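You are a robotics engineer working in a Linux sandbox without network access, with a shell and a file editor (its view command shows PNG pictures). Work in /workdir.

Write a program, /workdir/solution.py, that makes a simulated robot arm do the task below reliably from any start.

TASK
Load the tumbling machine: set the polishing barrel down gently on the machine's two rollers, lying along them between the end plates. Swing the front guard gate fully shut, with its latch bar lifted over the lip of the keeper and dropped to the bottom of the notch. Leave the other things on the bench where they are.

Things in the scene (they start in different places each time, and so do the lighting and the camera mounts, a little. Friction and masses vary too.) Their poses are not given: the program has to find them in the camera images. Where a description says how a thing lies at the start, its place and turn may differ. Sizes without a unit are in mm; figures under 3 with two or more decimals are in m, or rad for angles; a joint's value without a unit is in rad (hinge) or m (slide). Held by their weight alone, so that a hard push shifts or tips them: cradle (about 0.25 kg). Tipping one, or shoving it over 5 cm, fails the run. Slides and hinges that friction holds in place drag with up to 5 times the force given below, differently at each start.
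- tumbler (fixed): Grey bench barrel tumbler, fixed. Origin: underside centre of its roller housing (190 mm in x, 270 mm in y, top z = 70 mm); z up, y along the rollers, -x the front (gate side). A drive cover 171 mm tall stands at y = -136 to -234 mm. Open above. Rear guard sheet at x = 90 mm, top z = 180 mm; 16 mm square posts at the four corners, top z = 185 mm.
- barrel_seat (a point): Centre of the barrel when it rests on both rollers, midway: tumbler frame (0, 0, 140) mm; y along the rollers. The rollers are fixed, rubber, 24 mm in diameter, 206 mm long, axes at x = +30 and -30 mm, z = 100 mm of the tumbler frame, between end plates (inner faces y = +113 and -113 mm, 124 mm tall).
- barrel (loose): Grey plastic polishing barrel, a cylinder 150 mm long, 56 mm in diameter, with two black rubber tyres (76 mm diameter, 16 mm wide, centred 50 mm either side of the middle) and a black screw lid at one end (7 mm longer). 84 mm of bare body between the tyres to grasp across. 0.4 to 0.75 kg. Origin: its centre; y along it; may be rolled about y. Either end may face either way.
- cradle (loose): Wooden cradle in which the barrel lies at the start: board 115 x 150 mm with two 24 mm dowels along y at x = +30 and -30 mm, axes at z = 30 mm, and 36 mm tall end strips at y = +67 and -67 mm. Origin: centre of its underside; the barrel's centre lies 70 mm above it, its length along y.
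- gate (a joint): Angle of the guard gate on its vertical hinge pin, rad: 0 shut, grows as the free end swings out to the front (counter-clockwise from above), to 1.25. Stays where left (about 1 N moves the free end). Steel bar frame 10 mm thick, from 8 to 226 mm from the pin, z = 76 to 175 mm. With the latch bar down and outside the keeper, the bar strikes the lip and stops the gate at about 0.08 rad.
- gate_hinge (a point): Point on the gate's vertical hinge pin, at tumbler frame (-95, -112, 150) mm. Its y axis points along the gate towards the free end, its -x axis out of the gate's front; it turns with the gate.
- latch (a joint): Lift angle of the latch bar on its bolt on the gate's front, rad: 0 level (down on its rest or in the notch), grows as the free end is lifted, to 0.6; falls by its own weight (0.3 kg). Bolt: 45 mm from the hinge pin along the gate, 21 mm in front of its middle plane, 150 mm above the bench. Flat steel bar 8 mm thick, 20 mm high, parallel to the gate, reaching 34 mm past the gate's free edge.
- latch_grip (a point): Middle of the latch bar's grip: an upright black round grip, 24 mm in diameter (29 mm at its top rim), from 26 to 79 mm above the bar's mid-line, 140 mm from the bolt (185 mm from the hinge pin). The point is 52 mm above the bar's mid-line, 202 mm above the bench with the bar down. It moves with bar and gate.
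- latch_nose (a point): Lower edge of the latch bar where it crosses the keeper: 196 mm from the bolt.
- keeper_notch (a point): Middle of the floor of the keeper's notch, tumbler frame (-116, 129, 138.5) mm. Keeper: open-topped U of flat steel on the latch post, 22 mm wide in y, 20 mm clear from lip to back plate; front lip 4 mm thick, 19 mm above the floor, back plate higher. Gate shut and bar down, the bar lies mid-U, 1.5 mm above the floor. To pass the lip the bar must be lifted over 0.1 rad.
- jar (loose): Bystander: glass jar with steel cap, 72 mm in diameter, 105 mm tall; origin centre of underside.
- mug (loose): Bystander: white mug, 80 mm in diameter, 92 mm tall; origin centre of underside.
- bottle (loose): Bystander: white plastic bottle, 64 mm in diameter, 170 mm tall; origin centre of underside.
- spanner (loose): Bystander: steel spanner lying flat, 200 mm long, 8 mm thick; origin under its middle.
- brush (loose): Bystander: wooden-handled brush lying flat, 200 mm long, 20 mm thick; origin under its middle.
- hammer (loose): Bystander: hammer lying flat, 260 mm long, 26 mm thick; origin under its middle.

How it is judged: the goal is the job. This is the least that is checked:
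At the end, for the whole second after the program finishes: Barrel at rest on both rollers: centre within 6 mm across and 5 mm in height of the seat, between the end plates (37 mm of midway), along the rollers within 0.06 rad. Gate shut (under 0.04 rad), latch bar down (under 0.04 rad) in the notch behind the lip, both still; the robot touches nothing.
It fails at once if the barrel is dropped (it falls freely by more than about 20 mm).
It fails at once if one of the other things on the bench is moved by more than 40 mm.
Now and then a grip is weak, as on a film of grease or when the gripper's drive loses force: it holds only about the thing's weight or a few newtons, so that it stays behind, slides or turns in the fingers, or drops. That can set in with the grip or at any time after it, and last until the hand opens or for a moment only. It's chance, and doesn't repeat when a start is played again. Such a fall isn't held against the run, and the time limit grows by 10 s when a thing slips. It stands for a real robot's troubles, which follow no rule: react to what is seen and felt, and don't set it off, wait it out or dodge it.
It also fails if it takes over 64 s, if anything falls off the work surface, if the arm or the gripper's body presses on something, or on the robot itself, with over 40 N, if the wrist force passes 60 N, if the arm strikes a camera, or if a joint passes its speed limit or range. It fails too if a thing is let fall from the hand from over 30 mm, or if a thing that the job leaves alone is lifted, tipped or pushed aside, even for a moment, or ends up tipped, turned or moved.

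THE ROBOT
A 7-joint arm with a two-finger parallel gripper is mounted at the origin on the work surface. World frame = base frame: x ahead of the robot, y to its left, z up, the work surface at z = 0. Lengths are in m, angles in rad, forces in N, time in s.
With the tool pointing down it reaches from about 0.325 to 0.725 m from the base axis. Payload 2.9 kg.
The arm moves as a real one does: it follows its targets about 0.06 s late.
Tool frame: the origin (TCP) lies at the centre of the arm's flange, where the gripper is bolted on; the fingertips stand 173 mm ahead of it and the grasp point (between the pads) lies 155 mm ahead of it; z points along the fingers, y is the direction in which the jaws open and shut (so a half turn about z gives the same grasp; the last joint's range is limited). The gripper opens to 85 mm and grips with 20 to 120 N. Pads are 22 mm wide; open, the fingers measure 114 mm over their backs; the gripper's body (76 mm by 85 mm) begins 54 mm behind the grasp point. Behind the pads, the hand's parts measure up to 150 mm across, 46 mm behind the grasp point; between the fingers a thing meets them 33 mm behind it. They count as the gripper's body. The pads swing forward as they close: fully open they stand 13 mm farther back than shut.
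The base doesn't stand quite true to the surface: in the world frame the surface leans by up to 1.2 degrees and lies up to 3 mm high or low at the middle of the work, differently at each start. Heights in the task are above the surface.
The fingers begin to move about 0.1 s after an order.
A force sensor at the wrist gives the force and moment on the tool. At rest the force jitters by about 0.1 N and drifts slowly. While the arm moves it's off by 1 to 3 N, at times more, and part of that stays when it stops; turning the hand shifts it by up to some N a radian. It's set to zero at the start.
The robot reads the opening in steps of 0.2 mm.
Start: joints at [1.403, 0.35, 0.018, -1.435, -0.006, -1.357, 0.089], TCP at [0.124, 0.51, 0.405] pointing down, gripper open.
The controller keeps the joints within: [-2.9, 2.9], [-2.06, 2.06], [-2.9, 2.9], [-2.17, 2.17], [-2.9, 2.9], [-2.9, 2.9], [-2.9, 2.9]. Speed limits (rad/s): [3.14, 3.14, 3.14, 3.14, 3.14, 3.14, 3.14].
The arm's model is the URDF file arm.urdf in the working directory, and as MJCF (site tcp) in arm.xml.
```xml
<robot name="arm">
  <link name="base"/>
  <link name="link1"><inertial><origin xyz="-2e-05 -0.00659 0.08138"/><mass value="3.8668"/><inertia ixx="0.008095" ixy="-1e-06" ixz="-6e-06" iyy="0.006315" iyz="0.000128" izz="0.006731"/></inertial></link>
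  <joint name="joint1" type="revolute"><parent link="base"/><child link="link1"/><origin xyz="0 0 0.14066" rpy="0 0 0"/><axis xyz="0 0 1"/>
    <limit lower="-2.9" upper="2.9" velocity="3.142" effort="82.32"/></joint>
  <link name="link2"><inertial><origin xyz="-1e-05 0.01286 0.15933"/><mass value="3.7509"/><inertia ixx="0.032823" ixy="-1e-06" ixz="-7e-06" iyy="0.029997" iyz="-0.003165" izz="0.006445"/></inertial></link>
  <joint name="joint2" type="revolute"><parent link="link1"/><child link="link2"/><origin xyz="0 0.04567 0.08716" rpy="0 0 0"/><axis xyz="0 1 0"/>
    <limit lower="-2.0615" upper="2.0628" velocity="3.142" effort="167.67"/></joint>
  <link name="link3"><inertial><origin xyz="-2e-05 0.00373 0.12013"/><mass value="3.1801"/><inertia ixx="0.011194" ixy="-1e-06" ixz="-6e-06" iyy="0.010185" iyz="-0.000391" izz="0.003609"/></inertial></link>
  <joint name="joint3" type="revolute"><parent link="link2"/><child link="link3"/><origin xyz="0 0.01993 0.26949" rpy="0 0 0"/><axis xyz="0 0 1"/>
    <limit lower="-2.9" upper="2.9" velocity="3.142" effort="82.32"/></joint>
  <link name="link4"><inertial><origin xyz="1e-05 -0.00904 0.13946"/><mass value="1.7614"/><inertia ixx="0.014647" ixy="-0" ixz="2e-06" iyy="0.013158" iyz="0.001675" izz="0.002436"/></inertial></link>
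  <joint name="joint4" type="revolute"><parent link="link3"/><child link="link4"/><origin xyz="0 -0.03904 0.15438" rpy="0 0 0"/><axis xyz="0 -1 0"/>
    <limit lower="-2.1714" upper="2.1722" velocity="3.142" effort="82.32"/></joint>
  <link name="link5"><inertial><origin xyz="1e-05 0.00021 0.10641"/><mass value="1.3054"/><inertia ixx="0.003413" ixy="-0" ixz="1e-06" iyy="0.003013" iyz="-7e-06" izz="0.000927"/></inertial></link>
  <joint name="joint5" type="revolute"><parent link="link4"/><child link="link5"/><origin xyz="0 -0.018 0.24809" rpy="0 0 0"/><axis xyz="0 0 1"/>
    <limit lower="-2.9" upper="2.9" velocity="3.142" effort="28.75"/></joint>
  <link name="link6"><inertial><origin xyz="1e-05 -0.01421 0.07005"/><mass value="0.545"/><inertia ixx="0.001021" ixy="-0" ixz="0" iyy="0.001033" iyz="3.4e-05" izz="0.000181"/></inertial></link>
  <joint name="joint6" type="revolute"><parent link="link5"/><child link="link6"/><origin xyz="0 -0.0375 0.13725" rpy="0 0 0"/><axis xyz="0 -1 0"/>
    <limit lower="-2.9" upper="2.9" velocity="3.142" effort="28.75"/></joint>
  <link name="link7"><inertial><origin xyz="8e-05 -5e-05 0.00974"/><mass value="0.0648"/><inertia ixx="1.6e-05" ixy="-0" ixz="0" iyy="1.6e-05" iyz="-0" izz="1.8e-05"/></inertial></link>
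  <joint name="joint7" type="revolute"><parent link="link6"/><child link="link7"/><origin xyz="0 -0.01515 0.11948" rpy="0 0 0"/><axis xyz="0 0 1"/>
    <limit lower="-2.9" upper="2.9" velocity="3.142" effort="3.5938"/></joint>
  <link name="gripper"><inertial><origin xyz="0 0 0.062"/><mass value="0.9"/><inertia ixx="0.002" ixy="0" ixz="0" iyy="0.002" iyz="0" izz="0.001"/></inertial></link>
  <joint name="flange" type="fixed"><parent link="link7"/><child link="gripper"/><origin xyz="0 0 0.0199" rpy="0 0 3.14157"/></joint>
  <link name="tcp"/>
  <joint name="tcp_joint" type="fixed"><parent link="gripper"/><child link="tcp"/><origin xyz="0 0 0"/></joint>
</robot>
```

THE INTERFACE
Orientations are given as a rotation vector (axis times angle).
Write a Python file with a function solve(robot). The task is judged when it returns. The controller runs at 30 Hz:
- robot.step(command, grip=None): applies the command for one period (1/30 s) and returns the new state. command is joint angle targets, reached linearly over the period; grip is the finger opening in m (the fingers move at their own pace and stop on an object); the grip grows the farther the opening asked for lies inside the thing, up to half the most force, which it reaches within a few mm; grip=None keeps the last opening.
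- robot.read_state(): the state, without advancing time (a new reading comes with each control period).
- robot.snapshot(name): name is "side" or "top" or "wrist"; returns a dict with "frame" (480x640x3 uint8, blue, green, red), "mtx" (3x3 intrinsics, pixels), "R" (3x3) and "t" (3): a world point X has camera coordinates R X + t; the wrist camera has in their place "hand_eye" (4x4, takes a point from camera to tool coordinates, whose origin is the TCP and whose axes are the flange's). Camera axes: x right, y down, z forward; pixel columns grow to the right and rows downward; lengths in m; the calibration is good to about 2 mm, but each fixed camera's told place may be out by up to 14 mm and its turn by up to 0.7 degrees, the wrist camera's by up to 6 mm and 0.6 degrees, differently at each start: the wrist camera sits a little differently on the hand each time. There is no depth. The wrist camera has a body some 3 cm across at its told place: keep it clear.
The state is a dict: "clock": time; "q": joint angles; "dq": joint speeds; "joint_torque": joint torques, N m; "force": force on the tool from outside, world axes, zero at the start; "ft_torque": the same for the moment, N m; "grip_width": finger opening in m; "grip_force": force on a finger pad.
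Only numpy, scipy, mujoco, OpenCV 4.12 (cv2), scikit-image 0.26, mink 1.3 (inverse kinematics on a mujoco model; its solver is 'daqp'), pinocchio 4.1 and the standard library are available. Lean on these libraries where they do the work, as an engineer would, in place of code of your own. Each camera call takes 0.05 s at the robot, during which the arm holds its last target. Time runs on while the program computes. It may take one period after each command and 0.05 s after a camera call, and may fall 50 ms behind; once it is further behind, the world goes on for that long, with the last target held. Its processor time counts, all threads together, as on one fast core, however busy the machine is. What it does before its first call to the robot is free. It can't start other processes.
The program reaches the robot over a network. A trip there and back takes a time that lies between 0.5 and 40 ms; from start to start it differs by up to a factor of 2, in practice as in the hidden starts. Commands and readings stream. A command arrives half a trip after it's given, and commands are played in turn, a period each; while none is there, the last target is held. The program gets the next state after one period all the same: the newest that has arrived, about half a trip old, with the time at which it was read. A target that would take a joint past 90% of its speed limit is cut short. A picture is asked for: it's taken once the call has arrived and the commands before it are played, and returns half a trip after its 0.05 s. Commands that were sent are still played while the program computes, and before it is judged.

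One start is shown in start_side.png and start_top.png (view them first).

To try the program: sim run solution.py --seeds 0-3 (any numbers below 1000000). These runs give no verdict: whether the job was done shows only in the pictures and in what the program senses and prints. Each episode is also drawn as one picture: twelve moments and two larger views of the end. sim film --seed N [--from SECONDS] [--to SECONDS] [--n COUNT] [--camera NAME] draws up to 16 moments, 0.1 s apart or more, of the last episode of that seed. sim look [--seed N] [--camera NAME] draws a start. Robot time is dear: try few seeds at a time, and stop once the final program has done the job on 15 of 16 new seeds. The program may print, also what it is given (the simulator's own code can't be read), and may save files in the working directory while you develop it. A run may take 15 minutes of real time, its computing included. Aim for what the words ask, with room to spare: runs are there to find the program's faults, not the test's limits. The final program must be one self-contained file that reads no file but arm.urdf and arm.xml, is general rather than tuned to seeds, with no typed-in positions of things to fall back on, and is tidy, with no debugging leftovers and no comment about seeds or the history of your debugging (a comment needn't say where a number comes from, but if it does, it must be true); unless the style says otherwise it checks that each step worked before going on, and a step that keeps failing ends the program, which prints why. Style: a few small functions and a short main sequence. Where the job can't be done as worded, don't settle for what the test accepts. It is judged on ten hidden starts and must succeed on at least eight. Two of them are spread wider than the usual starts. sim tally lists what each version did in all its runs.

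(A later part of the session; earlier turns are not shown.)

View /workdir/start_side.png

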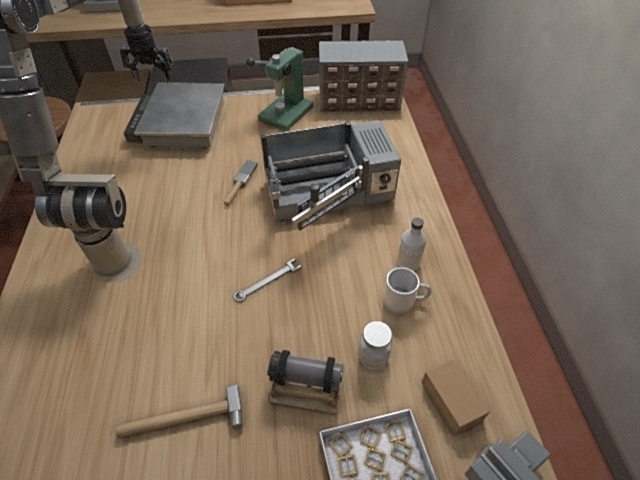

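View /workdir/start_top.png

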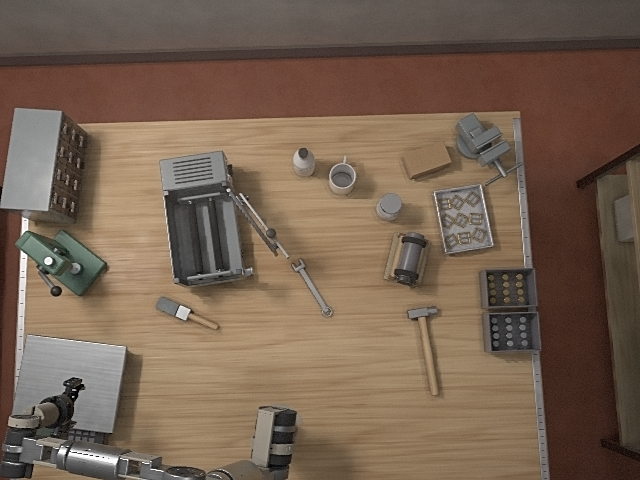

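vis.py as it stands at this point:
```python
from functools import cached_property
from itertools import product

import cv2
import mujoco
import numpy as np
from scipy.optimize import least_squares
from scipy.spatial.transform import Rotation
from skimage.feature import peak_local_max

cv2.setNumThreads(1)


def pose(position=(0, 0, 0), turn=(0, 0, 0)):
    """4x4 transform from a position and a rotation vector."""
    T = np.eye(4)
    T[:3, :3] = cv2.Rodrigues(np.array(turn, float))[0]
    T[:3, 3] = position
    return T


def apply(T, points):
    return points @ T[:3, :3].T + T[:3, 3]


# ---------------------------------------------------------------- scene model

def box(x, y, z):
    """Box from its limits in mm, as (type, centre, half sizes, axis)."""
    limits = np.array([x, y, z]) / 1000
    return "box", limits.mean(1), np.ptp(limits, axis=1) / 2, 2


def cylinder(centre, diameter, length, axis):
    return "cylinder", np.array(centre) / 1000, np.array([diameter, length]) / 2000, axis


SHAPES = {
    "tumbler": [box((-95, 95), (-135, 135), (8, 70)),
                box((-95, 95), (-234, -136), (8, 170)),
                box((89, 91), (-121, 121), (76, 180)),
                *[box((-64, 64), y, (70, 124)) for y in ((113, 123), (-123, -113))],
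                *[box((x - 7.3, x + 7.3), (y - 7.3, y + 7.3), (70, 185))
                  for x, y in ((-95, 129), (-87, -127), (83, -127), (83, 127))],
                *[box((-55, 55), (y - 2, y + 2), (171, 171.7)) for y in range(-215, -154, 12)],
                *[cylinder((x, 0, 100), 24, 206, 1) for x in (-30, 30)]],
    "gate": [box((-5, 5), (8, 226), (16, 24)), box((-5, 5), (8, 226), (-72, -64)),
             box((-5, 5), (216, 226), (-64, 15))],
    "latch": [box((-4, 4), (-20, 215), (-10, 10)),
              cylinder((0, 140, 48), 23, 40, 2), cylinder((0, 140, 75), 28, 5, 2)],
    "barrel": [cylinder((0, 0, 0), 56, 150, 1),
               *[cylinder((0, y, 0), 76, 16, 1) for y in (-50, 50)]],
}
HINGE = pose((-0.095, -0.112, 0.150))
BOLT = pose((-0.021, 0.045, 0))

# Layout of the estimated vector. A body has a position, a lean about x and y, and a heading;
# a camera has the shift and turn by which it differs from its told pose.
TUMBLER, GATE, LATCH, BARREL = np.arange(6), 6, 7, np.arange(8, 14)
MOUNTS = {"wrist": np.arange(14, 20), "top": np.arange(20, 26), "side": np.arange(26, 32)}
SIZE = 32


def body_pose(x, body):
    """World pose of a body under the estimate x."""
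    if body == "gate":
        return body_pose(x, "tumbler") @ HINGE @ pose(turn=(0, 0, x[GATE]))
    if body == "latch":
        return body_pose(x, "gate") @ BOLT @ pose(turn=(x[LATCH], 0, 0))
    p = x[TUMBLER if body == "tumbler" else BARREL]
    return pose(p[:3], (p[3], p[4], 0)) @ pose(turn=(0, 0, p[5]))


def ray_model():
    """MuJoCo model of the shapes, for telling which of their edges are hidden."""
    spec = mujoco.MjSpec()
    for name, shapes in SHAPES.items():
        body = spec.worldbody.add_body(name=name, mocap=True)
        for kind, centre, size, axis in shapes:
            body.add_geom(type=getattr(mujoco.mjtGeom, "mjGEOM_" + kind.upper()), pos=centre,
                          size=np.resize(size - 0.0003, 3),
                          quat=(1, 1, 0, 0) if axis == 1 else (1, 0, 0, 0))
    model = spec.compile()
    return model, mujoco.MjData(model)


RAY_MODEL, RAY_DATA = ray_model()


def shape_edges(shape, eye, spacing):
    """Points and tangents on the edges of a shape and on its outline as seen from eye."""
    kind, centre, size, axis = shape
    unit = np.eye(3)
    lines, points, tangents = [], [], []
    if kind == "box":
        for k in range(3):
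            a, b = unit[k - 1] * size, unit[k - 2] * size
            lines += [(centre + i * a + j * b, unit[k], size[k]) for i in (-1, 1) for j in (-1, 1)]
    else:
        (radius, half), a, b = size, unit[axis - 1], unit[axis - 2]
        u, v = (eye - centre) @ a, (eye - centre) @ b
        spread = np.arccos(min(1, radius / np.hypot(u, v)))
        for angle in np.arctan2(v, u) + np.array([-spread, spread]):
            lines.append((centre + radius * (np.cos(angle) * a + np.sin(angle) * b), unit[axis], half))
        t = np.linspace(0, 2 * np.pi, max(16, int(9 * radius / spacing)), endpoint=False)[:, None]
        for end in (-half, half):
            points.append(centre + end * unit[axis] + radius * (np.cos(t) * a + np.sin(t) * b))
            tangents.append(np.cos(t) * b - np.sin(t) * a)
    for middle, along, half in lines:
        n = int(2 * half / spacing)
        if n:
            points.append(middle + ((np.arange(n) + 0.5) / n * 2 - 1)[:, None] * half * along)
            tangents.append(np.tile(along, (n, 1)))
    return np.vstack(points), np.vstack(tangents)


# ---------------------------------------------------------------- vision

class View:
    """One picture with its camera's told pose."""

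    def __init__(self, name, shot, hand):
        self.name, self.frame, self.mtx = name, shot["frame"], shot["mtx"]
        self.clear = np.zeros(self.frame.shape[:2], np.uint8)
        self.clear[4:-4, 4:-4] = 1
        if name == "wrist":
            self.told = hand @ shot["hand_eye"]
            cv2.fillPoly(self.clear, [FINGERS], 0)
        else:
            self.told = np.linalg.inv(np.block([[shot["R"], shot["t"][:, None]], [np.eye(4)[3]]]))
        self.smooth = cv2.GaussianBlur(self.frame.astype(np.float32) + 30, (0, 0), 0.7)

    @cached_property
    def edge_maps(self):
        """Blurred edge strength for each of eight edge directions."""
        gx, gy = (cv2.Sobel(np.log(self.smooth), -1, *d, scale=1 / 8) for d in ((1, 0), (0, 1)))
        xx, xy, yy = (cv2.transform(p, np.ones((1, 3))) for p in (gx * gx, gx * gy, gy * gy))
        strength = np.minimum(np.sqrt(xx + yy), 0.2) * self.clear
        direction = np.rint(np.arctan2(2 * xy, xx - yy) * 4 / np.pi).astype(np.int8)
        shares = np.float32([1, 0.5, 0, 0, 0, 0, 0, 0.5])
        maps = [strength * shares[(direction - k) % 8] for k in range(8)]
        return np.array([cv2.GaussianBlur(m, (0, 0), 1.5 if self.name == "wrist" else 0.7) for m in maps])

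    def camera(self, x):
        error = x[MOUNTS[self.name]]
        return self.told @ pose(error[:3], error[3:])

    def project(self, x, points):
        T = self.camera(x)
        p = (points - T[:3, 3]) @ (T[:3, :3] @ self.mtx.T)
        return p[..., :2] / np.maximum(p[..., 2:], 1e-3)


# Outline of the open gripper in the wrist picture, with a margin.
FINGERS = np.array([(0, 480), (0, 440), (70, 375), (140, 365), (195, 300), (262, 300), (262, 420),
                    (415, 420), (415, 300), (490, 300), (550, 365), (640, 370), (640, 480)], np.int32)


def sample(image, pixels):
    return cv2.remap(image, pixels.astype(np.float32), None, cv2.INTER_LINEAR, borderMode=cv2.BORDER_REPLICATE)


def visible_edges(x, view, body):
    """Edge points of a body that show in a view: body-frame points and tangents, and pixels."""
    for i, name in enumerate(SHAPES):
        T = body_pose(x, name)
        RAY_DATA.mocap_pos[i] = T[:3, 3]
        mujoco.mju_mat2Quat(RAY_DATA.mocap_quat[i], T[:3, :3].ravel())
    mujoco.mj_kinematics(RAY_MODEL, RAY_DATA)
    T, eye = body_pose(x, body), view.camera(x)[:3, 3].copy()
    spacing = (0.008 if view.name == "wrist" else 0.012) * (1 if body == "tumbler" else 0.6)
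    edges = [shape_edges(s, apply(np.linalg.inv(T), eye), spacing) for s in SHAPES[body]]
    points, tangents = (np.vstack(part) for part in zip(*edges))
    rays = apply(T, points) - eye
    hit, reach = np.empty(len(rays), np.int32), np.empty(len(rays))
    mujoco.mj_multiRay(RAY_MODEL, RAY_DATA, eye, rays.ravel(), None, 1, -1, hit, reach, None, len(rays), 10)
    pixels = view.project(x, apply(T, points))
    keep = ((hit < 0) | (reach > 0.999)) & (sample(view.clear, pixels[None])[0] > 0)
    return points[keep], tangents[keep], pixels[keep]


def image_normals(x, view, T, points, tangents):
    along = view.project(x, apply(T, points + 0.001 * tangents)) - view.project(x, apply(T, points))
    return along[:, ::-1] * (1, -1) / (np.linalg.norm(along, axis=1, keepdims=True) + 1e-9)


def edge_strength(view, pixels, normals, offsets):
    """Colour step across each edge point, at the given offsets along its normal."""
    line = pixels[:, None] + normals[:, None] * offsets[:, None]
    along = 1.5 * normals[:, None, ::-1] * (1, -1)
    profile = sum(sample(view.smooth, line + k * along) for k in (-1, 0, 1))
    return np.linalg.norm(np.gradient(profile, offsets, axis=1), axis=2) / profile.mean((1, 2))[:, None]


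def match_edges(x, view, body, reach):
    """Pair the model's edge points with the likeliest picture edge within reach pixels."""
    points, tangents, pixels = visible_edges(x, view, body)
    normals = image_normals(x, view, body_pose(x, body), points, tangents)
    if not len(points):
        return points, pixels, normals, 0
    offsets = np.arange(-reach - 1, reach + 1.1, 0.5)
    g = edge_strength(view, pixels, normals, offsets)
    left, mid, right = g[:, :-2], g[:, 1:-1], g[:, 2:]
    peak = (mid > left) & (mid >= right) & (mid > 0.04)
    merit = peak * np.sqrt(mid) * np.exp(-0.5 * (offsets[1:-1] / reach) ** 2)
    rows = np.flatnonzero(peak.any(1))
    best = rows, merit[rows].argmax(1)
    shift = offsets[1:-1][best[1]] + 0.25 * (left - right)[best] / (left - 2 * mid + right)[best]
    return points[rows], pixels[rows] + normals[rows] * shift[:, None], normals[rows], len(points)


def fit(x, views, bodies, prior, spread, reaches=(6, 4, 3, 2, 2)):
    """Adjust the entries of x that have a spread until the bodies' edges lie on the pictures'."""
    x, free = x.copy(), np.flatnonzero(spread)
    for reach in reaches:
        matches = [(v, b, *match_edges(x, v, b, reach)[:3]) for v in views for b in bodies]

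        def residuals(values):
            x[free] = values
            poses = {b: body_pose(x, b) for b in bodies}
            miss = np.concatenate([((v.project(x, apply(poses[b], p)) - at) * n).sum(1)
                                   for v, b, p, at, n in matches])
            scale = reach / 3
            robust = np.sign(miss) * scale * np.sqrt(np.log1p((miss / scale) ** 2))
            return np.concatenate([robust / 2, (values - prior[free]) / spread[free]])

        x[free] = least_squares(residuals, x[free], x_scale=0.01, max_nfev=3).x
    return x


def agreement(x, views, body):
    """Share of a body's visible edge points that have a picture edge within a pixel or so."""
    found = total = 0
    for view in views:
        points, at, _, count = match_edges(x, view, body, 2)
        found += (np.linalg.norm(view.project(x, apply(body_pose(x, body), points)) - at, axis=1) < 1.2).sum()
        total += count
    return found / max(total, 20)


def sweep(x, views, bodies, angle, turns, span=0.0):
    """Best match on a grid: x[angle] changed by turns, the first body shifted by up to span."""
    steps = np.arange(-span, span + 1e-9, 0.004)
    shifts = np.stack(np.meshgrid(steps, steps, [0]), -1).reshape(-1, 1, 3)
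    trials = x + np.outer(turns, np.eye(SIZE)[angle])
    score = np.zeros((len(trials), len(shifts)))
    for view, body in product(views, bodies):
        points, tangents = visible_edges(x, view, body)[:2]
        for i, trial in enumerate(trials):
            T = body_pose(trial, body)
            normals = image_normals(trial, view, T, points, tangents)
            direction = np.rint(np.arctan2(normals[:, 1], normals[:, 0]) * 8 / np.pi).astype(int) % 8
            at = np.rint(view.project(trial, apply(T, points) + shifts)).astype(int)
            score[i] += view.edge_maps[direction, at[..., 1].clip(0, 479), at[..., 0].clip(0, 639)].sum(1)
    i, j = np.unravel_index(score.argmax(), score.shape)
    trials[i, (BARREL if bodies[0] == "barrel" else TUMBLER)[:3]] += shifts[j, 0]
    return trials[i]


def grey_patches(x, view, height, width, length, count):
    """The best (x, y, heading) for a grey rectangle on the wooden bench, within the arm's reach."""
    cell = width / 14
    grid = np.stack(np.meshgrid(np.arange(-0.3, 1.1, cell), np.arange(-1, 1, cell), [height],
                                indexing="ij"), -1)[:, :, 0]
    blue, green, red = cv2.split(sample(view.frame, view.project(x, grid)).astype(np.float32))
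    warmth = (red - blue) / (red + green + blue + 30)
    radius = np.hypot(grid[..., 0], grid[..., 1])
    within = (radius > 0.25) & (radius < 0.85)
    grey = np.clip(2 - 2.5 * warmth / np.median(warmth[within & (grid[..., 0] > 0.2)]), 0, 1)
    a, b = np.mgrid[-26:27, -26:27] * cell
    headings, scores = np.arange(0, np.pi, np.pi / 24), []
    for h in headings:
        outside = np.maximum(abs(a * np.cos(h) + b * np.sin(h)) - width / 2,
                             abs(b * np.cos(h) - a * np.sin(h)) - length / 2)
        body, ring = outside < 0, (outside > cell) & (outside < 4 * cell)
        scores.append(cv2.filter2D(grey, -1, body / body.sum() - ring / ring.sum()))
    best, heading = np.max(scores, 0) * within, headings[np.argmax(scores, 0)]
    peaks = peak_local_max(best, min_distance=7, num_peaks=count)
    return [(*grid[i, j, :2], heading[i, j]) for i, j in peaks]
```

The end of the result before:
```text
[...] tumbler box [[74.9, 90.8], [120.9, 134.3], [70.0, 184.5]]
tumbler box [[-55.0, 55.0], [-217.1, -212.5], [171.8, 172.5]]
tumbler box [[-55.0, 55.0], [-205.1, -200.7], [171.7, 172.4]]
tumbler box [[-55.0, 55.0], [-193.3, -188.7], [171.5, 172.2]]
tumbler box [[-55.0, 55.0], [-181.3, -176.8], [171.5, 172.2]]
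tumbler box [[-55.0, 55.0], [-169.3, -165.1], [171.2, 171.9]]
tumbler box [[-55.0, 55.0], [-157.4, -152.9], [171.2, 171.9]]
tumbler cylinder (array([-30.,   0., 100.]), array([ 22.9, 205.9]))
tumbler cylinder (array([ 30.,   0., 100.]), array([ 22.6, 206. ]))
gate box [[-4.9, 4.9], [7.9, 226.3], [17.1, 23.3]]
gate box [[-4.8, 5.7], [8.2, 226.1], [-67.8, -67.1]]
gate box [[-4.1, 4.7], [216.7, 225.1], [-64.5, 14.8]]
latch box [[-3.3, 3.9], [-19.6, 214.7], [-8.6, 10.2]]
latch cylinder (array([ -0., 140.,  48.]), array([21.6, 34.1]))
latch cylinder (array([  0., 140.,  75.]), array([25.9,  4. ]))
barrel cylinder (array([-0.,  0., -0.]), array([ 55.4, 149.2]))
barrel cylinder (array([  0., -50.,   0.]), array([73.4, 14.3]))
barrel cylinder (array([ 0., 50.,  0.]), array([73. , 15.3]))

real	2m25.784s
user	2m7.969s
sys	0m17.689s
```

```bash
cd /workdir; cat > solution.py <<'E'
"""Load the barrel tumbler: set the barrel on the rollers, then shut and latch the guard gate.

Poses come from fitting an edge model of the machine and the barrel to the pictures: roughly in
the top camera, then finely in several wrist views, which also give the wrist camera's mounting
error. Every move that ends in contact is guarded by the wrist force.
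"""
from functools import cached_property
from itertools import product

import cv2
import mink
import mujoco
import numpy as np
from scipy.optimize import least_squares
from skimage.feature import peak_local_max

cv2.setNumThreads(1)

RATE = 30
TRIES = 4
OPEN = 0.085
BARREL_WIDTH = 0.056
RESTING_HEIGHTS = (0.070, 0.038)    # barrel centre in the cradle and on the bare bench
CARRY_HEIGHT = 0.285                # barrel centre, with the tyres clear of the latch grip
LATCH_LIFT = 0.22                   # twice the lift that clears the keeper's lip


class StepFailed(Exception):
    """A step did not work; the message says why."""


def pose(position=(0, 0, 0), turn=(0, 0, 0)):
    """4x4 transform from a position and a rotation vector."""
    T = np.eye(4)
    T[:3, :3] = cv2.Rodrigues(np.array(turn, float))[0]
    T[:3, 3] = position
    return T


def apply(T, points):
    return points @ T[:3, :3].T + T[:3, 3]


def raised(T, height):
    return pose((0, 0, height)) @ T


def rotation_between(A, B):
    """Rotation vector, in A's axes, that turns pose A into pose B."""
    return cv2.Rodrigues(A[:3, :3].T @ B[:3, :3])[0].ravel()


# ---------------------------------------------------------------- scene model

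def box(x, y, z):
    """Box from its limits in mm."""
    limits = np.array([x, y, z]) / 1000
    return "box", limits.mean(1), np.ptp(limits, axis=1) / 2, 2


def cylinder(centre, diameter, length, axis):
    """Cylinder from its sizes in mm, lying along the given coordinate axis."""
    return "cylinder", np.array(centre) / 1000, np.array([diameter, length]) / 2000, axis


# Shapes as they show in pictures, where rounded edges make them a little smaller than stated.
SHAPES = {
    "tumbler": [
        box((-94, 94), (-134, 134), (7, 70)),                                        # housing
        box((-94, 94), (-233, -136), (7, 170)),                                      # drive cover
        *[box((-55, 55), (y - 2.2, y + 2.2), (171, 172)) for y in range(-215, -154, 12)],  # vents
        box((89, 90), (-120, 120), (77, 179)),                                       # rear guard
        *[box((-64, 64), y, (70, 123.5)) for y in ((113.5, 122.5), (-122.5, -113.5))],  # end plates
        *[box((x - 7.3, x + 7.3), (y - 7, y + 7), (70, 185))                         # posts
          for x, y in ((-95, 129), (-86, -128), (82.5, -127), (82.5, 127))],
        *[cylinder((x, 0, 100), 23, 206, 1) for x in (-30, 30)]],                    # rollers
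    "gate": [box((-4.8, 4.8), (8, 226), (17, 24)), box((-4.8, 4.8), (8, 226), (-72, -66)),
             box((-4.5, 4.5), (217, 225), (-66, 17))],
    "latch": [box((-3.6, 3.6), (-20, 215), (-9, 10)),
              cylinder((0, 140, 48), 22, 40, 2), cylinder((0, 140, 75), 26, 4, 2)],
    "barrel": [cylinder((0, 0, 0), 55.5, 149, 1),
               *[cylinder((0, y, 0), 73.5, 15, 1) for y in (-50, 50)]],
}
SEAT = pose((0, 0, 0.140))              # in the tumbler's frame
HINGE = pose((-0.095, -0.112, 0.150))   # in the tumbler's frame
BOLT = pose((-0.021, 0.045, 0))         # in the gate's frame
GRIP = pose((0, 0.140, 0.054))          # in the latch bar's frame

# Layout of the scene estimate x. A body has x, y, z, pitch, roll and heading; the wrist camera
# has the shift and the turn by which it differs from its told pose.
TUMBLER, GATE, LATCH, BARREL, MOUNT = np.arange(6), 6, 7, np.arange(8, 14), np.arange(14, 20)
HEIGHT, PITCH, HEADING = 2, 3, 5
SIZE = 20


def body_pose(x, body):
    """World pose of a body under the estimate x."""
    if body == "gate":
        return body_pose(x, "tumbler") @ HINGE @ pose(turn=(0, 0, x[GATE]))
    if body == "latch":
        return body_pose(x, "gate") @ BOLT @ pose(turn=(x[LATCH], 0, 0))
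    p = x[TUMBLER if body == "tumbler" else BARREL]
    return pose(p[:3], (0, 0, p[5])) @ pose(turn=(p[3], p[4], 0))


def changed(x, entries, values):
    x = x.copy()
    x[entries] = values
    return x


def ray_model():
    """MuJoCo model of the shapes, for telling which of their edges are hidden."""
    spec = mujoco.MjSpec()
    for name, shapes in SHAPES.items():
        body = spec.worldbody.add_body(name=name, mocap=True)
        for kind, centre, size, axis in shapes:
            body.add_geom(type=getattr(mujoco.mjtGeom, "mjGEOM_" + kind.upper()), pos=centre,
                          size=np.resize(size - 0.0003, 3),
                          quat=(1, 1, 0, 0) if axis == 1 else (1, 0, 0, 0))
    model = spec.compile()
    return model, mujoco.MjData(model)


RAY_MODEL, RAY_DATA = ray_model()


def shape_edges(shape, eye, spacing):
    """Points and tangents on the edges of a shape and on its outline as seen from eye."""
    kind, centre, size, axis = shape
    unit = np.eye(3)
    lines, points, tangents = [], [], []
    if kind == "box":
        for k in range(3):
            a, b = unit[k - 1] * size, unit[k - 2] * size
            lines += [(centre + i * a + j * b, unit[k], size[k]) for i in (-1, 1) for j in (-1, 1)]
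    else:
        (radius, half), a, b = size, unit[axis - 1], unit[axis - 2]
        u, v = (eye - centre) @ a, (eye - centre) @ b
        grazing = np.arccos(min(1, radius / np.hypot(u, v)))
        for t in np.arctan2(v, u) + np.array([-grazing, grazing]):
            lines.append((centre + radius * (np.cos(t) * a + np.sin(t) * b), unit[axis], half))
        t = np.linspace(0, 2 * np.pi, max(16, int(7 * radius / spacing)), endpoint=False)[:, None]
        for end in (-half, half):
            points.append(centre + end * unit[axis] + radius * (np.cos(t) * a + np.sin(t) * b))
            tangents.append(np.cos(t) * b - np.sin(t) * a)
    for middle, along, half in lines:
        n = int(2 * half / spacing)
        if n:
            points.append(middle + ((np.arange(n) + 0.5) / n * 2 - 1)[:, None] * half * along)
            tangents.append(along[None].repeat(n, 0))
    return np.vstack(points), np.vstack(tangents)


# ---------------------------------------------------------------- fitting the model to pictures

# Outline of the open gripper in the wrist picture, with a margin.
FINGERS = np.int32([(0, 480), (0, 440), (70, 375), (140, 365), (195, 300), (262, 300), (262, 420),
                    (415, 420), (415, 300), (490, 300), (550, 365), (640, 370), (640, 480)])


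class View:
    """One picture with its camera's told pose; flange is given for the wrist camera only."""

    def __init__(self, shot, flange=None):
        self.frame, self.mtx, self.on_wrist = shot["frame"], shot["mtx"], flange is not None
        self.smooth = cv2.GaussianBlur(self.frame.astype(np.float32) + 30, (0, 0), 0.7)
        self.clear = np.zeros(self.frame.shape[:2], np.uint8)
        self.clear[4:-4, 4:-4] = 1
        if self.on_wrist:
            self.told = flange @ shot["hand_eye"]
            cv2.fillPoly(self.clear, [FINGERS], 0)
        else:
            self.told = np.linalg.inv(np.vstack([np.c_[shot["R"], shot["t"]], (0, 0, 0, 1)]))

    @cached_property
    def edge_maps(self):
        """Blurred edge strength for each of eight edge directions."""
        log = cv2.log(self.smooth)
        gx, gy = (cv2.Sobel(log, -1, *d, scale=1 / 8) for d in ((1, 0), (0, 1)))
        xx, xy, yy = (cv2.transform(p, np.ones((1, 3))) for p in (gx * gx, gx * gy, gy * gy))
        strength = np.minimum(np.sqrt(xx + yy), 0.2) * self.clear
        direction = np.rint(cv2.phase(xx - yy, 2 * xy) * 4 / np.pi).astype(np.uint8)
        shares = np.tile(np.float32([1, 0.5, 0, 0, 0, 0, 0, 0.5]), 32)
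        maps = [strength * cv2.LUT(direction, np.roll(shares, k)) for k in range(8)]
        return np.array([cv2.GaussianBlur(m, (7, 7), 1.5 if self.on_wrist else 0.7) for m in maps])

    def camera(self, x):
        return self.told @ pose(x[MOUNT[:3]], x[MOUNT[3:]]) if self.on_wrist else self.told

    def project(self, x, points):
        T = self.camera(x)
        p = (points - T[:3, 3]) @ (T[:3, :3] @ self.mtx.T)
        return p[..., :2] / np.maximum(p[..., 2:], 1e-3)

    def project_edges(self, x, T, points, tangents):
        """Pixels and unit normals of edge points on a body at pose T."""
        pixels, ahead = self.project(x, apply(T, np.array([points, points + 0.001 * tangents])))
        normals = (ahead - pixels)[:, ::-1] * (1, -1)
        return pixels, normals / (np.linalg.norm(normals, axis=1, keepdims=True) + 1e-9)


def sample(image, pixels):
    return cv2.remap(image, pixels.astype(np.float32), None, cv2.INTER_LINEAR,
                     borderMode=cv2.BORDER_REPLICATE)


def visible_edges(x, view, body):
    """Points and tangents, in the body's frame, of the edges that show in a view."""
    for i, name in enumerate(SHAPES):
        T = body_pose(x, name)
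        RAY_DATA.mocap_pos[i] = T[:3, 3]
        mujoco.mju_mat2Quat(RAY_DATA.mocap_quat[i], T[:3, :3].ravel())
    mujoco.mj_kinematics(RAY_MODEL, RAY_DATA)
    T, eye = body_pose(x, body), view.camera(x)[:3, 3].copy()
    spacing, local_eye = 0.012 if body == "tumbler" else 0.006, apply(np.linalg.inv(T), eye)
    points, tangents = map(np.vstack, zip(*(shape_edges(s, local_eye, spacing) for s in SHAPES[body])))
    rays = apply(T, points) - eye
    hit, depth = np.empty(len(rays), np.int32), np.empty(len(rays))
    mujoco.mj_multiRay(RAY_MODEL, RAY_DATA, eye, rays.ravel(), None, 1, -1, hit, depth, None,
                       len(rays), 10)
    in_picture = sample(view.clear, view.project(x, eye + rays[None]))[0] > 0
    keep = ((hit < 0) | (depth > 0.999)) & in_picture
    return points[keep], tangents[keep]


def match_edges(x, view, body, edges, reach):
    """Pair edge points with the likeliest picture edge within reach pixels along their normals.

    Returns the points that found one, its pixel, the normal and the distance to it.
    """
    pixels, normals = view.project_edges(x, body_pose(x, body), *edges)
    if not len(pixels):
        return edges[0], pixels, normals, np.zeros(0)
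    offsets = np.arange(-reach - 1, reach + 1.1, 0.5)
    line = pixels[:, None] + normals[:, None] * offsets[:, None]
    along = 1.5 * normals[:, None, ::-1] * (1, -1)
    profile = sum(sample(view.smooth, line + k * along) for k in (-1, 0, 1))
    step = np.linalg.norm(profile[:, 2:] - profile[:, :-2], axis=2) / profile.mean((1, 2))[:, None]
    left, mid, right, offsets = step[:, :-2], step[:, 1:-1], step[:, 2:], offsets[2:-2]
    peak = (mid > left) & (mid >= right) & (mid > 0.04)
    merit = peak * np.sqrt(mid) * np.exp(-0.5 * (offsets / reach) ** 2)
    rows = np.flatnonzero(peak.any(1))
    best = rows, merit[rows].argmax(1)
    shift = offsets[best[1]] + 0.25 * (left - right)[best] / ((left - mid) + (right - mid))[best]
    return edges[0][rows], pixels[rows] + normals[rows] * shift[:, None], normals[rows], shift


def agreement(x, views, body):
    """Share of a body's visible edge points that lie on an edge in the pictures."""
    found = total = 0
    for view in views:
        edges = visible_edges(x, view, body)
        found += np.sum(abs(match_edges(x, view, body, edges, 2)[3]) < 1.5)
        total += len(edges[0])
    return found / max(total, 30)


def sweep(x, views, bodies, grid, span=0.0):
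    """Best match over a grid {entry: offsets}, the first body also shifted level by up to span."""
    steps = np.arange(-span, span + 1e-9, 0.004)
    shifts = np.stack(np.meshgrid(steps, steps, [0]), -1).reshape(-1, 1, 3)
    trials = [changed(x, list(grid), x[list(grid)] + offsets) for offsets in product(*grid.values())]
    score = np.zeros((len(trials), len(shifts)))
    for view, body in product(views, bodies):
        points, tangents = visible_edges(x, view, body)
        moves = view.project(x, body_pose(x, body)[:3, 3] + shifts)
        moves = np.rint(moves - moves[len(moves) // 2]).astype(int)
        for i, trial in enumerate(trials):
            pixels, normals = view.project_edges(trial, body_pose(trial, body), points, tangents)
            direction = np.rint(np.arctan2(normals[:, 1], normals[:, 0]) * 8 / np.pi).astype(int) % 8
            if view.on_wrist:
                at = np.rint(view.project(trial, apply(body_pose(trial, body), points) + shifts)).astype(int)
            else:
                at = np.rint(pixels).astype(int) + moves
            score[i] += view.edge_maps[direction, at[..., 1].clip(0, 479), at[..., 0].clip(0, 639)].sum(1)
    i, j = np.unravel_index(score.argmax(), score.shape)
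    trials[i][(BARREL if bodies[0] == "barrel" else TUMBLER)[:3]] += shifts[j, 0]
    return trials[i]


def fit(x, views, bodies, spread, reaches=(6, 3, 2), prior=None):
    """Adjust the entries of x that have a spread until the bodies' edges lie on the pictures'."""
    prior = x if prior is None else prior
    free = np.flatnonzero(spread)
    edges = [(view, body, visible_edges(x, view, body)) for view, body in product(views, bodies)]
    for reach in reaches:
        matches = [(view, body, *match_edges(x, view, body, e, reach)[:3]) for view, body, e in edges]

        def residuals(values):
            trial = changed(x, free, values)
            poses = {body: body_pose(trial, body) for body in bodies}
            miss = np.concatenate([((view.project(trial, apply(poses[body], points)) - at) * n).sum(1)
                                   for view, body, points, at, n in matches]) * 3 / reach
            robust = np.sign(miss) * np.sqrt(np.log1p(miss ** 2)) * reach / 6
            return np.concatenate([robust, (values - prior[free]) / spread[free]])

        x = changed(x, free, least_squares(residuals, x[free], x_scale=0.01, max_nfev=3).x)
    return x


def grey_patches(x, view, height, width, length, count):
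    """Best places within reach for a grey rectangle on the wooden bench: (score, x, y, heading)."""
    cell = width / 12
    grid = np.stack(np.meshgrid(np.arange(-0.1, 1.1, cell), np.arange(-0.9, 0.9, cell), [height],
                                indexing="ij"), -1)[:, :, 0]
    blue, green, red = cv2.split(sample(view.smooth, view.project(x, grid)))
    warmth = (red - blue) / (red + green + blue)
    radius = np.hypot(grid[..., 0], grid[..., 1])
    within = (radius > 0.25) & (radius < 0.85)
    grey = np.clip(2 - 2.5 * warmth / np.median(warmth[within]), 0, 1)
    a, b = np.mgrid[-22:23, -22:23] * cell
    headings, scores = np.arange(0, np.pi, np.pi / 18), []
    for h in headings:
        outside = np.maximum(abs(a * np.cos(h) + b * np.sin(h)) - width / 2,
                             abs(b * np.cos(h) - a * np.sin(h)) - length / 2)
        body, ring = outside < 0, (outside > cell) & (outside < 4 * cell)
        scores.append(cv2.filter2D(grey, -1, body / body.sum() - ring / ring.sum()))
    best, heading = np.max(scores, 0) * within, headings[np.argmax(scores, 0)]
    peaks = peak_local_max(best, min_distance=6, num_peaks=count)
    return [(best[i, j], *grid[i, j, :2], heading[i, j]) for i, j in peaks]


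def around(half, step):
    return np.arange(-half, half + 1e-9, step)


def spreads(*parts):
    """Spread of each entry of x from (entries, spread) pairs; the other entries stay fixed."""
    spread = np.zeros(SIZE)
    for entries, values in parts:
        spread[entries] = values
    return spread


TUMBLER_FREE = TUMBLER, (0.05, 0.05, 0.003, 0.01, 0.01, 0.2)
BARREL_FREE = BARREL, (0.05, 0.05, 0.02, 0.1, 0, 0.2)
GATE_FREE, LATCH_FREE = (GATE, 0.2), (LATCH, 0.1)
MOUNT_FREE = MOUNT, (0.003, 0.003, 0.002, 0.008, 0.008, 0.006)


# ---------------------------------------------------------------- the arm

GRASP_POINT = pose((0, 0, 0.155))                   # in the flange's frame
DOWN = pose(turn=(0, 0, np.pi / 2)) @ pose(turn=(np.pi, 0, 0))  # hand pointing down, jaws along x
HALF_TURN = pose(turn=(0, 0, np.pi))


def ease(u):
    return u ** 3 * (10 - 15 * u + 6 * u * u)


class Arm:
    """Motion and sensing in terms of the hand's pose at the grasp point."""

    def __init__(self, robot):
        model = mujoco.MjModel.from_xml_path("arm.xml")
        self.config = mink.Configuration(model)
        self.reach = mink.FrameTask("tcp", "site", 1.0, 0.5, lm_damping=1e-3)
        self.elbow_up = mink.PostureTask(model, cost=[0, 0, 0.02, 0, 0, 0, 0])
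        self.elbow_up.set_target(np.zeros(7))
        self.robot, self.state = robot, robot.read_state()
        self.q = np.array(self.state["q"])
        self.hand_eye = robot.snapshot("wrist")["hand_eye"]

    def flange(self, q):
        self.config.update(q)
        return self.config.get_transform_frame_to_world("tcp", "site").as_matrix()

    def hand(self):
        """Measured pose of the hand."""
        return self.flange(self.state["q"]) @ GRASP_POINT

    def target(self):
        """Commanded pose of the hand."""
        return self.flange(self.q) @ GRASP_POINT

    def joints(self, hand):
        """Joint angles for a hand pose, found from the present ones."""
        self.config.update(self.q)
        self.reach.set_target(mink.SE3.from_matrix(hand @ np.linalg.inv(GRASP_POINT)))
        for _ in range(40):
            v = mink.solve_ik(self.config, [self.reach, self.elbow_up], 1.0, "daqp", damping=1e-4)
            self.config.integrate_inplace(v, min(1, 0.3 / (abs(v).max() + 1e-9)))
            if abs(self.reach.compute_error(self.config)).max() < 1e-4:
                return self.config.q.copy()
        raise StepFailed(f"the hand cannot reach {hand[:3, 3].round(3)}")

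    def step(self, q, grip=None):
        self.q, self.state = q, self.robot.step(q, grip)

    def hold(self, seconds):
        """Stay put; returns the mean force over the time."""
        forces = []
        for _ in range(round(seconds * RATE)):
            self.step(self.q)
            forces.append(self.state["force"])
        return np.mean(forces, 0)

    def settle(self):
        """Wait for the arm to stop ringing."""
        calm = 0
        for _ in range(20):
            self.step(self.q)
            calm = calm + 1 if abs(self.state["dq"][:4]).max() < 0.02 else 0
            if calm == 3:
                return

    def travel(self, hand, grip=None):
        """Move in joint space, high above the bench."""
        start, change = self.q, self.joints(hand) - self.q
        ticks = int(RATE * max(0.4 + 0.9 * abs(change[:4]).max(), 0.4 + 0.55 * abs(change).max()))
        for i in range(1, ticks + 1):
            self.step(start + change * ease(i / ticks), grip)

    def follow(self, path, seconds, stop=None, timing=ease):
        """Track path(0..1); returns True if stop() cut it short."""
        ticks = max(1, round(seconds * RATE))
        for i in range(1, ticks + 1):
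            self.step(self.joints(path(timing(i / ticks))))
            if stop and stop():
                return True
        return False

    def line(self, hand, speed, stop=None, timing=ease):
        """Move straight at the given mean speed; returns True if stop() cut it short."""
        start = self.target()
        shift, turn = hand[:3, 3] - start[:3, 3], rotation_between(start, hand)
        seconds = max(np.linalg.norm(shift) / speed, np.linalg.norm(turn)) + 0.25 * (timing is ease)
        return self.follow(lambda u: pose(shift * u) @ start @ pose(turn=turn * u), seconds, stop, timing)

    def pushed(self, limit):
        """A stop test: the force has changed by more than limit from what it is now."""
        before = np.array(self.state["force"])
        return lambda: np.linalg.norm(self.state["force"] - before) > limit

    def fingers(self, opening):
        """Order an opening and wait until the fingers stand still; returns the opening reached."""
        widths = []
        while len(widths) < 8 or (np.ptp(widths[-4:]) > 0.0005 and len(widths) < 2 * RATE):
            self.step(self.q, opening)
            widths.append(self.state["grip_width"])
        return widths[-1]

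    def look(self):
        self.settle()
        shot = self.robot.snapshot("wrist")
        return View(shot, self.flange((self.state["q"] + self.robot.read_state()["q"]) / 2))

    def look_at(self, point, distance, yaw=0.0, tilt=(0, 0, 0)):
        """Take a wrist picture of a point; yaw and tilt are relative to its bearing from the base."""
        bearing = pose(turn=(0, 0, np.arctan2(point[1], point[0])))
        turn = bearing @ pose(turn=tilt) @ pose(turn=(0, 0, yaw - np.pi / 2)) @ DOWN
        above_fingers = apply(self.hand_eye, distance * np.array([0, -0.2, 0.98]))
        self.travel(pose(point) @ turn @ pose(-above_fingers) @ GRASP_POINT, OPEN)
        return self.look()


def facing_out(hand):
    """Of a hand pose and its half turn, the one with the wrist camera away from the base."""
    return hand if hand[:2, 0] @ hand[:2, 3] > 0 else hand @ HALF_TURN


# ---------------------------------------------------------------- finding things

def spot_tumbler(top):
    """Rough pose of the tumbler and its gate from the top camera."""
    x, guesses = changed(np.zeros(SIZE), [GATE, BARREL[HEIGHT]], [0.62, -1]), []
    for score, px, py, heading in grey_patches(x, top, 0.1, 0.2, 0.37, 1):
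        for h in (heading, heading + np.pi):
            guess = changed(x, TUMBLER, (px - 0.05 * np.sin(h), py + 0.05 * np.cos(h), 0, 0, 0, h))
            guesses.append(sweep(guess, [top], ["tumbler"], {TUMBLER[HEADING]: around(0.125, 0.025)}, 0.028))
    if not guesses:
        raise StepFailed("the top camera shows no tumbler")
    x = max(guesses, key=lambda guess: agreement(guess, [top], "tumbler"))
    return sweep(x, [top], ["gate", "latch"], {GATE: around(0.62, 0.02)})


def spot_barrel(x, top):
    """Rough pose of the barrel from the top camera."""
    guesses = []
    for score, px, py, heading in grey_patches(x, top, RESTING_HEIGHTS[0], 0.064, 0.157, 4):
        guess = changed(x, BARREL, (px, py, RESTING_HEIGHTS[0], 0, 0, heading))
        guess = sweep(guess, [top], ["barrel"], {BARREL[HEADING]: around(0.15, 0.05)}, 0.016)
        guesses.append((score + 2 * agreement(guess, [top], "barrel"), guess))
    if not guesses:
        raise StepFailed("the top camera shows no barrel")
    return max(guesses, key=lambda guess: guess[0])[1]


def look_at_front(arm, x):
    """Wrist picture from in front of the gate, showing the latch and the rollers."""
    T = body_pose(x, "tumbler")
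    point = apply(T, np.array([-0.07, 0.01, 0.14]))
    lean = apply(pose(turn=(0, 0, -np.arctan2(point[1], point[0]))), -0.45 * T[:3, 1])
    return arm.look_at(point, 0.34, tilt=lean)


def measure_tumbler(arm, x):
    """Fine pose of the tumbler and its gate, and the wrist camera's mounting error."""
    point = apply(body_pose(x, "tumbler"), np.array([-0.03, -0.02, 0.13]))
    views = [arm.look_at(point, 0.33, 1.0), arm.look_at(point, 0.34, -1.1, (0, -0.3, 0)),
             look_at_front(arm, x)]
    prior, bodies = x, ["tumbler", "gate", "latch"]
    x = sweep(x, views[:1], ["tumbler"], {TUMBLER[HEADING]: around(0.04, 0.02)}, 0.044)
    x = fit(x, views, ["tumbler"], spreads(TUMBLER_FREE, MOUNT_FREE), (14, 10, 7, 5), prior)
    x = sweep(x, views[2:], ["gate", "latch"], {GATE: around(0.15, 0.01)})
    x = fit(x, views, bodies, spreads(TUMBLER_FREE, GATE_FREE, MOUNT_FREE), (4, 3, 2, 2), prior)
    if min(agreement(x, views, body) for body in bodies) < 0.45:
        raise StepFailed("the tumbler's model does not match the wrist pictures")
    return x


def measure_barrel(arm, x):
    """Fine pose of the barrel from two wrist pictures taken around its rough pose."""
    point = x[BARREL[:3]]
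    views = [arm.look_at(point, 0.35, tilt=(-0.25, 0, 0)), arm.look_at(point, 0.30, tilt=(0, 0.1, 0))]
    grid = {BARREL[HEADING]: around(0.1, 0.05), BARREL[HEIGHT]: np.array([-0.032, -0.016, 0, 0.008])}
    x = sweep(x, views, ["barrel"], grid, 0.044)
    x = fit(x, views, ["barrel"], spreads(BARREL_FREE), (8, 5, 3, 2))
    if agreement(x, views, "barrel") < 0.5:
        raise StepFailed("the barrel is not where the top camera showed it")
    return x


def barrel_in_hand(arm, x):
    """Pose of the held barrel in the hand's frame, from a wrist picture."""
    view, hand = arm.look(), arm.hand()
    along = hand[:3, 0]
    x = changed(x, BARREL, (*hand[:3, 3], np.arcsin(along[2]), 0, np.arctan2(-along[0], along[1])))
    grid = {BARREL[PITCH]: around(0.32, 0.04), BARREL[HEIGHT]: np.arange(-0.021, 0.004, 0.003)}
    x = sweep(x, [view], ["barrel"], grid)
    x = fit(x, [view], ["barrel"], spreads((BARREL, (0.005, 0.005, 0.01, 0.1, 0, 0.01))), (14, 8, 4, 2))
    return np.linalg.inv(hand) @ body_pose(x, "barrel"), agreement(x, [view], "barrel")


def inspect(arm, x):
    """Measure the gate, the latch and a barrel on the rollers from the front."""
    view = look_at_front(arm, x)
    x = sweep(x, [view], ["gate", "latch"], {GATE: np.arange(-0.02, 1.26, 0.015) - x[GATE]})
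    x = sweep(x, [view], ["gate", "latch"], {GATE: around(0.04, 0.01), LATCH: np.array([0, 0.05, 0.1]) - x[LATCH]})
    x = fit(x, [view], ["gate", "latch"], spreads(GATE_FREE, LATCH_FREE))
    seat = body_pose(x, "tumbler") @ SEAT
    x = changed(x, BARREL, (*seat[:3, 3], x[TUMBLER[PITCH]], 0, x[TUMBLER[HEADING]]))
    x = sweep(x, [view], ["barrel"], {BARREL[HEADING]: [0]}, 0.036)
    x = fit(x, [view], ["barrel"], spreads((BARREL, (0.02, 0.02, 0.003, 0.05, 0, 0.1))))
    offset = np.linalg.inv(seat) @ body_pose(x, "barrel")
    seated = (agreement(x, [view], "barrel") > 0.5 and abs(offset[1, 1]) > np.cos(0.05)
              and np.all(abs(offset[:3, 3]) < (0.005, 0.03, 0.005)))
    print("inspect", offset[:3, 3], offset[:3, 1], x[[GATE, LATCH]], [agreement(x, [view], b) for b in SHAPES])
    return x, seated


# ---------------------------------------------------------------- the job

def withdraw(arm):
    """Open the hand and lift it clear."""
    arm.fingers(OPEN)
    hand = arm.target()
    arm.line(raised(hand, max(0.0, CARRY_HEIGHT - hand[2, 3])), 0.25)


def pick_barrel(arm, x):
    """Grasp the barrel between its tyres and lift it just clear."""
    grasp = facing_out(raised(body_pose(x, "barrel"), 0.002) @ DOWN)
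    arm.line(raised(grasp, 0.075), 0.2)
    arm.settle()
    if arm.line(grasp, 0.08, arm.pushed(12)):
        raise StepFailed("the hand met something on its way down to the barrel")
    empty = arm.hold(0.2)
    width = arm.fingers(0.03)
    if abs(width - BARREL_WIDTH) > 0.005:
        raise StepFailed(f"the fingers closed to {width * 1000:.0f} mm, not on the barrel's body")
    arm.line(raised(grasp, 0.015), 0.06)
    held, match = barrel_in_hand(arm, x)
    weight = empty[2] - arm.state["force"][2]
    print("pick", width, weight, held[:3, 3], held[:3, 1], match)
    if weight < 2 or held[2, 3] > 0.010 or abs(held[2, 1]) > 0.1:
        arm.line(grasp, 0.04, arm.pushed(10))
        raise StepFailed("the barrel slipped in the fingers")
    return empty


def place_barrel(arm, x):
    """Carry the held barrel over the rollers and lower it until they take its weight."""
    def lost():
        return arm.state["grip_width"] < BARREL_WIDTH - 0.008

    seat = body_pose(x, "tumbler") @ SEAT
    start, end = arm.target(), facing_out(raised(seat, 0.04) @ DOWN)
    shift, turn = end[:3, 3] - start[:3, 3], rotation_between(start, end)

    def arc(t):
        up, across, down = (ease(np.clip((t - a) / (b - a), 0, 1)) for a, b in ((0, 0.4), (0.25, 0.82), (0.72, 1)))
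        rise = (CARRY_HEIGHT - start[2, 3]) * up - (CARRY_HEIGHT - end[2, 3]) * down
        return pose((*shift[:2] * across, rise)) @ start @ pose(turn=turn * across)

    if arm.follow(arc, 3.2, lost, timing=float):
        raise StepFailed("the barrel slipped out of the hand")
    held, match = barrel_in_hand(arm, x)
    print("held", held[:3, 3], held[:3, 1], match)
    pitch = np.arcsin(held[2, 1] * np.sign(held[0, 1]))
    rest = facing_out(seat @ DOWN) @ pose(turn=(0, pitch, 0)) @ pose((0, 0, -held[2, 3]))
    arm.line(raised(rest, 0.010), 0.08, arm.pushed(8))
    before = arm.hold(0.2)[2]
    if not arm.line(raised(rest, -0.012), 0.015, lambda: arm.state["force"][2] - before > 5, timing=float):
        raise StepFailed("the barrel did not touch the rollers")
    print("touch", (arm.hand() - rest)[:3, 3], arm.hold(0.1))


def load_barrel(arm, x, top):
    x = measure_barrel(arm, spot_barrel(x, top))
    print("barrel", x[BARREL])
    try:
        pick_barrel(arm, x)
        place_barrel(arm, x)
    finally:
        withdraw(arm)


def shut_gate(arm, x):
    """Lift the latch bar by its grip, swing the gate to its stop and lower the bar."""
    def grip_pose(gate, latch):
        return body_pose(changed(x, [GATE, LATCH], [gate, latch]), "latch") @ GRIP @ DOWN

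    opened, lift = x[GATE], x[LATCH]
    middle = grip_pose(opened / 2, 0)
    flip = np.linalg.inv(middle) @ facing_out(middle)

    def move(start, end, seconds, stop, timing=ease):
        start, end = np.array(start), np.array(end)
        return arm.follow(lambda u: grip_pose(*(start + (end - start) * u)) @ flip, seconds, stop, timing)

    grasp = grip_pose(opened, lift) @ flip
    arm.travel(raised(grasp, 0.07), 0.06)
    arm.settle()
    try:
        if arm.line(grasp, 0.08, arm.pushed(12)):
            raise StepFailed("the hand met something on its way down to the latch grip")
        arm.hold(0.2)
        width = arm.fingers(0.0)
        print("grip", width, arm.state["force"], arm.state["clock"])
        if not 0.018 < width < 0.034:
            raise StepFailed(f"the fingers closed to {width * 1000:.0f} mm, not on the latch grip")
        jammed = arm.pushed(25)
        if move((opened, lift), (opened, LATCH_LIFT), 0.9, jammed):
            raise StepFailed("the latch bar would not lift")
        if move((opened, LATCH_LIFT), (0.03, LATCH_LIFT), 0.6 + 2.5 * opened, jammed):
            raise StepFailed("the gate met something before it was shut")
        arm.hold(0.2)
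        print("swung", arm.state["force"], arm.state["clock"])
        hit = move((0.03, LATCH_LIFT), (-0.02, LATCH_LIFT), 1.0, arm.pushed(10), float)
        hand = np.linalg.inv(body_pose(changed(x, GATE, 0), "gate")) @ arm.target()
        at = np.linalg.inv(body_pose(changed(x, GATE, 0), "gate")) @ grip_pose(0, LATCH_LIFT)
        shut = np.arctan2(hand[1, 3], hand[0, 3]) - np.arctan2(at[1, 3], at[0, 3])
        print("shut", hit, shut, arm.state["force"], arm.state["clock"])
        move((shut, LATCH_LIFT), (shut + 0.003, 0), 1.2, jammed)
        print("down", arm.hold(0.1), arm.state["clock"])
    finally:
        withdraw(arm)


def solve(robot):
    np.set_printoptions(precision=4, suppress=True, linewidth=200)
    arm = Arm(robot)
    top = View(robot.snapshot("top"))
    x = measure_tumbler(arm, spot_tumbler(top))
    print(x, arm.state["clock"])
    load_barrel(arm, x, top)
    x, seated = inspect(arm, x)
    shut_gate(arm, x)
    x, seated = inspect(arm, x)
E
cat > wrap.txt <<'E'

_solve = solve
def solve(robot):
    import pickle, traceback, os
    log, shots = [], []
    class R:
        def step(s, q, grip=None):
            st = robot.step(q, grip); log.append(dict(st, cmd=np.array(q), grip=grip)); return st
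        def read_state(s): return robot.read_state()
        def snapshot(s, n):
            a = robot.snapshot(n); shots.append(dict(a, name=n, state=robot.read_state())); return a
    np.set_printoptions(precision=4, suppress=True, linewidth=200, legacy='1.25')
    try: _solve(R())
    except Exception: print(traceback.format_exc())
    name = 'data/r%06d.pkl' % (int(shots[0]['frame'].astype(int).sum()) % 1000000)
    pickle.dump((log, shots), open(name, 'wb')); print(name)
E
cat > go.sh <<'E'
cat solution.py wrap.txt > devrun.py; sim run devrun.py --seeds $1
E
cat > t3.py <<'E'
import pickle,glob,time,sys
from solution import *
np.set_printoptions(precision=4,suppress=True,linewidth=200,legacy='1.25')
class A:
    def __init__(s,V): s.V=list(V)
    def look_at(s,*a,**k): return s.V.pop(0)
for f in sorted(glob.glob('data/v*')):
    V=[View(s,s['T'] if s['name']=='wrist' else None) for s in pickle.load(open(f,'rb'))]
    t=time.process_time()
    x=spot_tumbler(V[0]);t1=time.process_time()
    x=measure_tumbler(A([V[4],V[6],V[5]]),x);t2=time.process_time()
    x=spot_barrel(x,V[0]);t3=time.process_time()
    print(np.array(grey_patches(x,V[0],.07,.064,.157,4))[:,0],np.array(grey_patches(x,V[0],.1,.2,.37,3))[:,0]);t3b=time.process_time()
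    x=measure_barrel(A([V[8],V[9]]),x);t4=time.process_time()
    print(x,np.array([t1-t,t2-t1,t3-t2,t4-t3b]))
E
OMP_NUM_THREADS=1 python t3.py
```

```text
[0.8459 0.6592 0.6022 0.5594] [0.9323 0.6279 0.4726]
[ 0.5999  0.2043  0.0013  0.0126  0.0047  1.7734  0.6168  0.      0.4126 -0.2765  0.079   0.0351  0.      1.2775  0.003   0.0009 -0.0038  0.0073  0.0021 -0.0031] [0.599  0.8623 0.5653 0.3396]
[0.8579 0.6506 0.5643 0.5481] [0.9527 0.6131 0.4442]
[ 0.5807  0.1653  0.0044 -0.0011 -0.0081  1.3885  0.6649  0.      0.5348 -0.2599  0.07    0.0051  0.      1.1857 -0.0008 -0.002  -0.0041  0.0044 -0.0049 -0.0035] [0.2564 0.6948 0.5616 0.2827]
[0.8577 0.652  0.602  0.5537] [0.9225 0.6226 0.448 ]
[ 0.5662  0.1614  0.0009 -0.0197 -0.      1.6122  0.6657  0.      0.4085 -0.2589  0.0658 -0.0011  0.      1.1668 -0.0006  0.0016  0.0002  0.0048  0.0029 -0.0053] [0.295  0.7865 0.582  0.3508]
[0.911  0.6461 0.6169 0.5937] [0.9435 0.6183 0.4513]
[ 0.6116  0.1628  0.0046 -0.0016 -0.0028  1.3629  0.8719  0.      0.4957 -0.3929  0.0711  0.0117  0.      1.6059 -0.0037 -0.0029  0.0001  0.0027  0.011   0.0004] [0.2692 0.7883 0.5799 0.3758]
```

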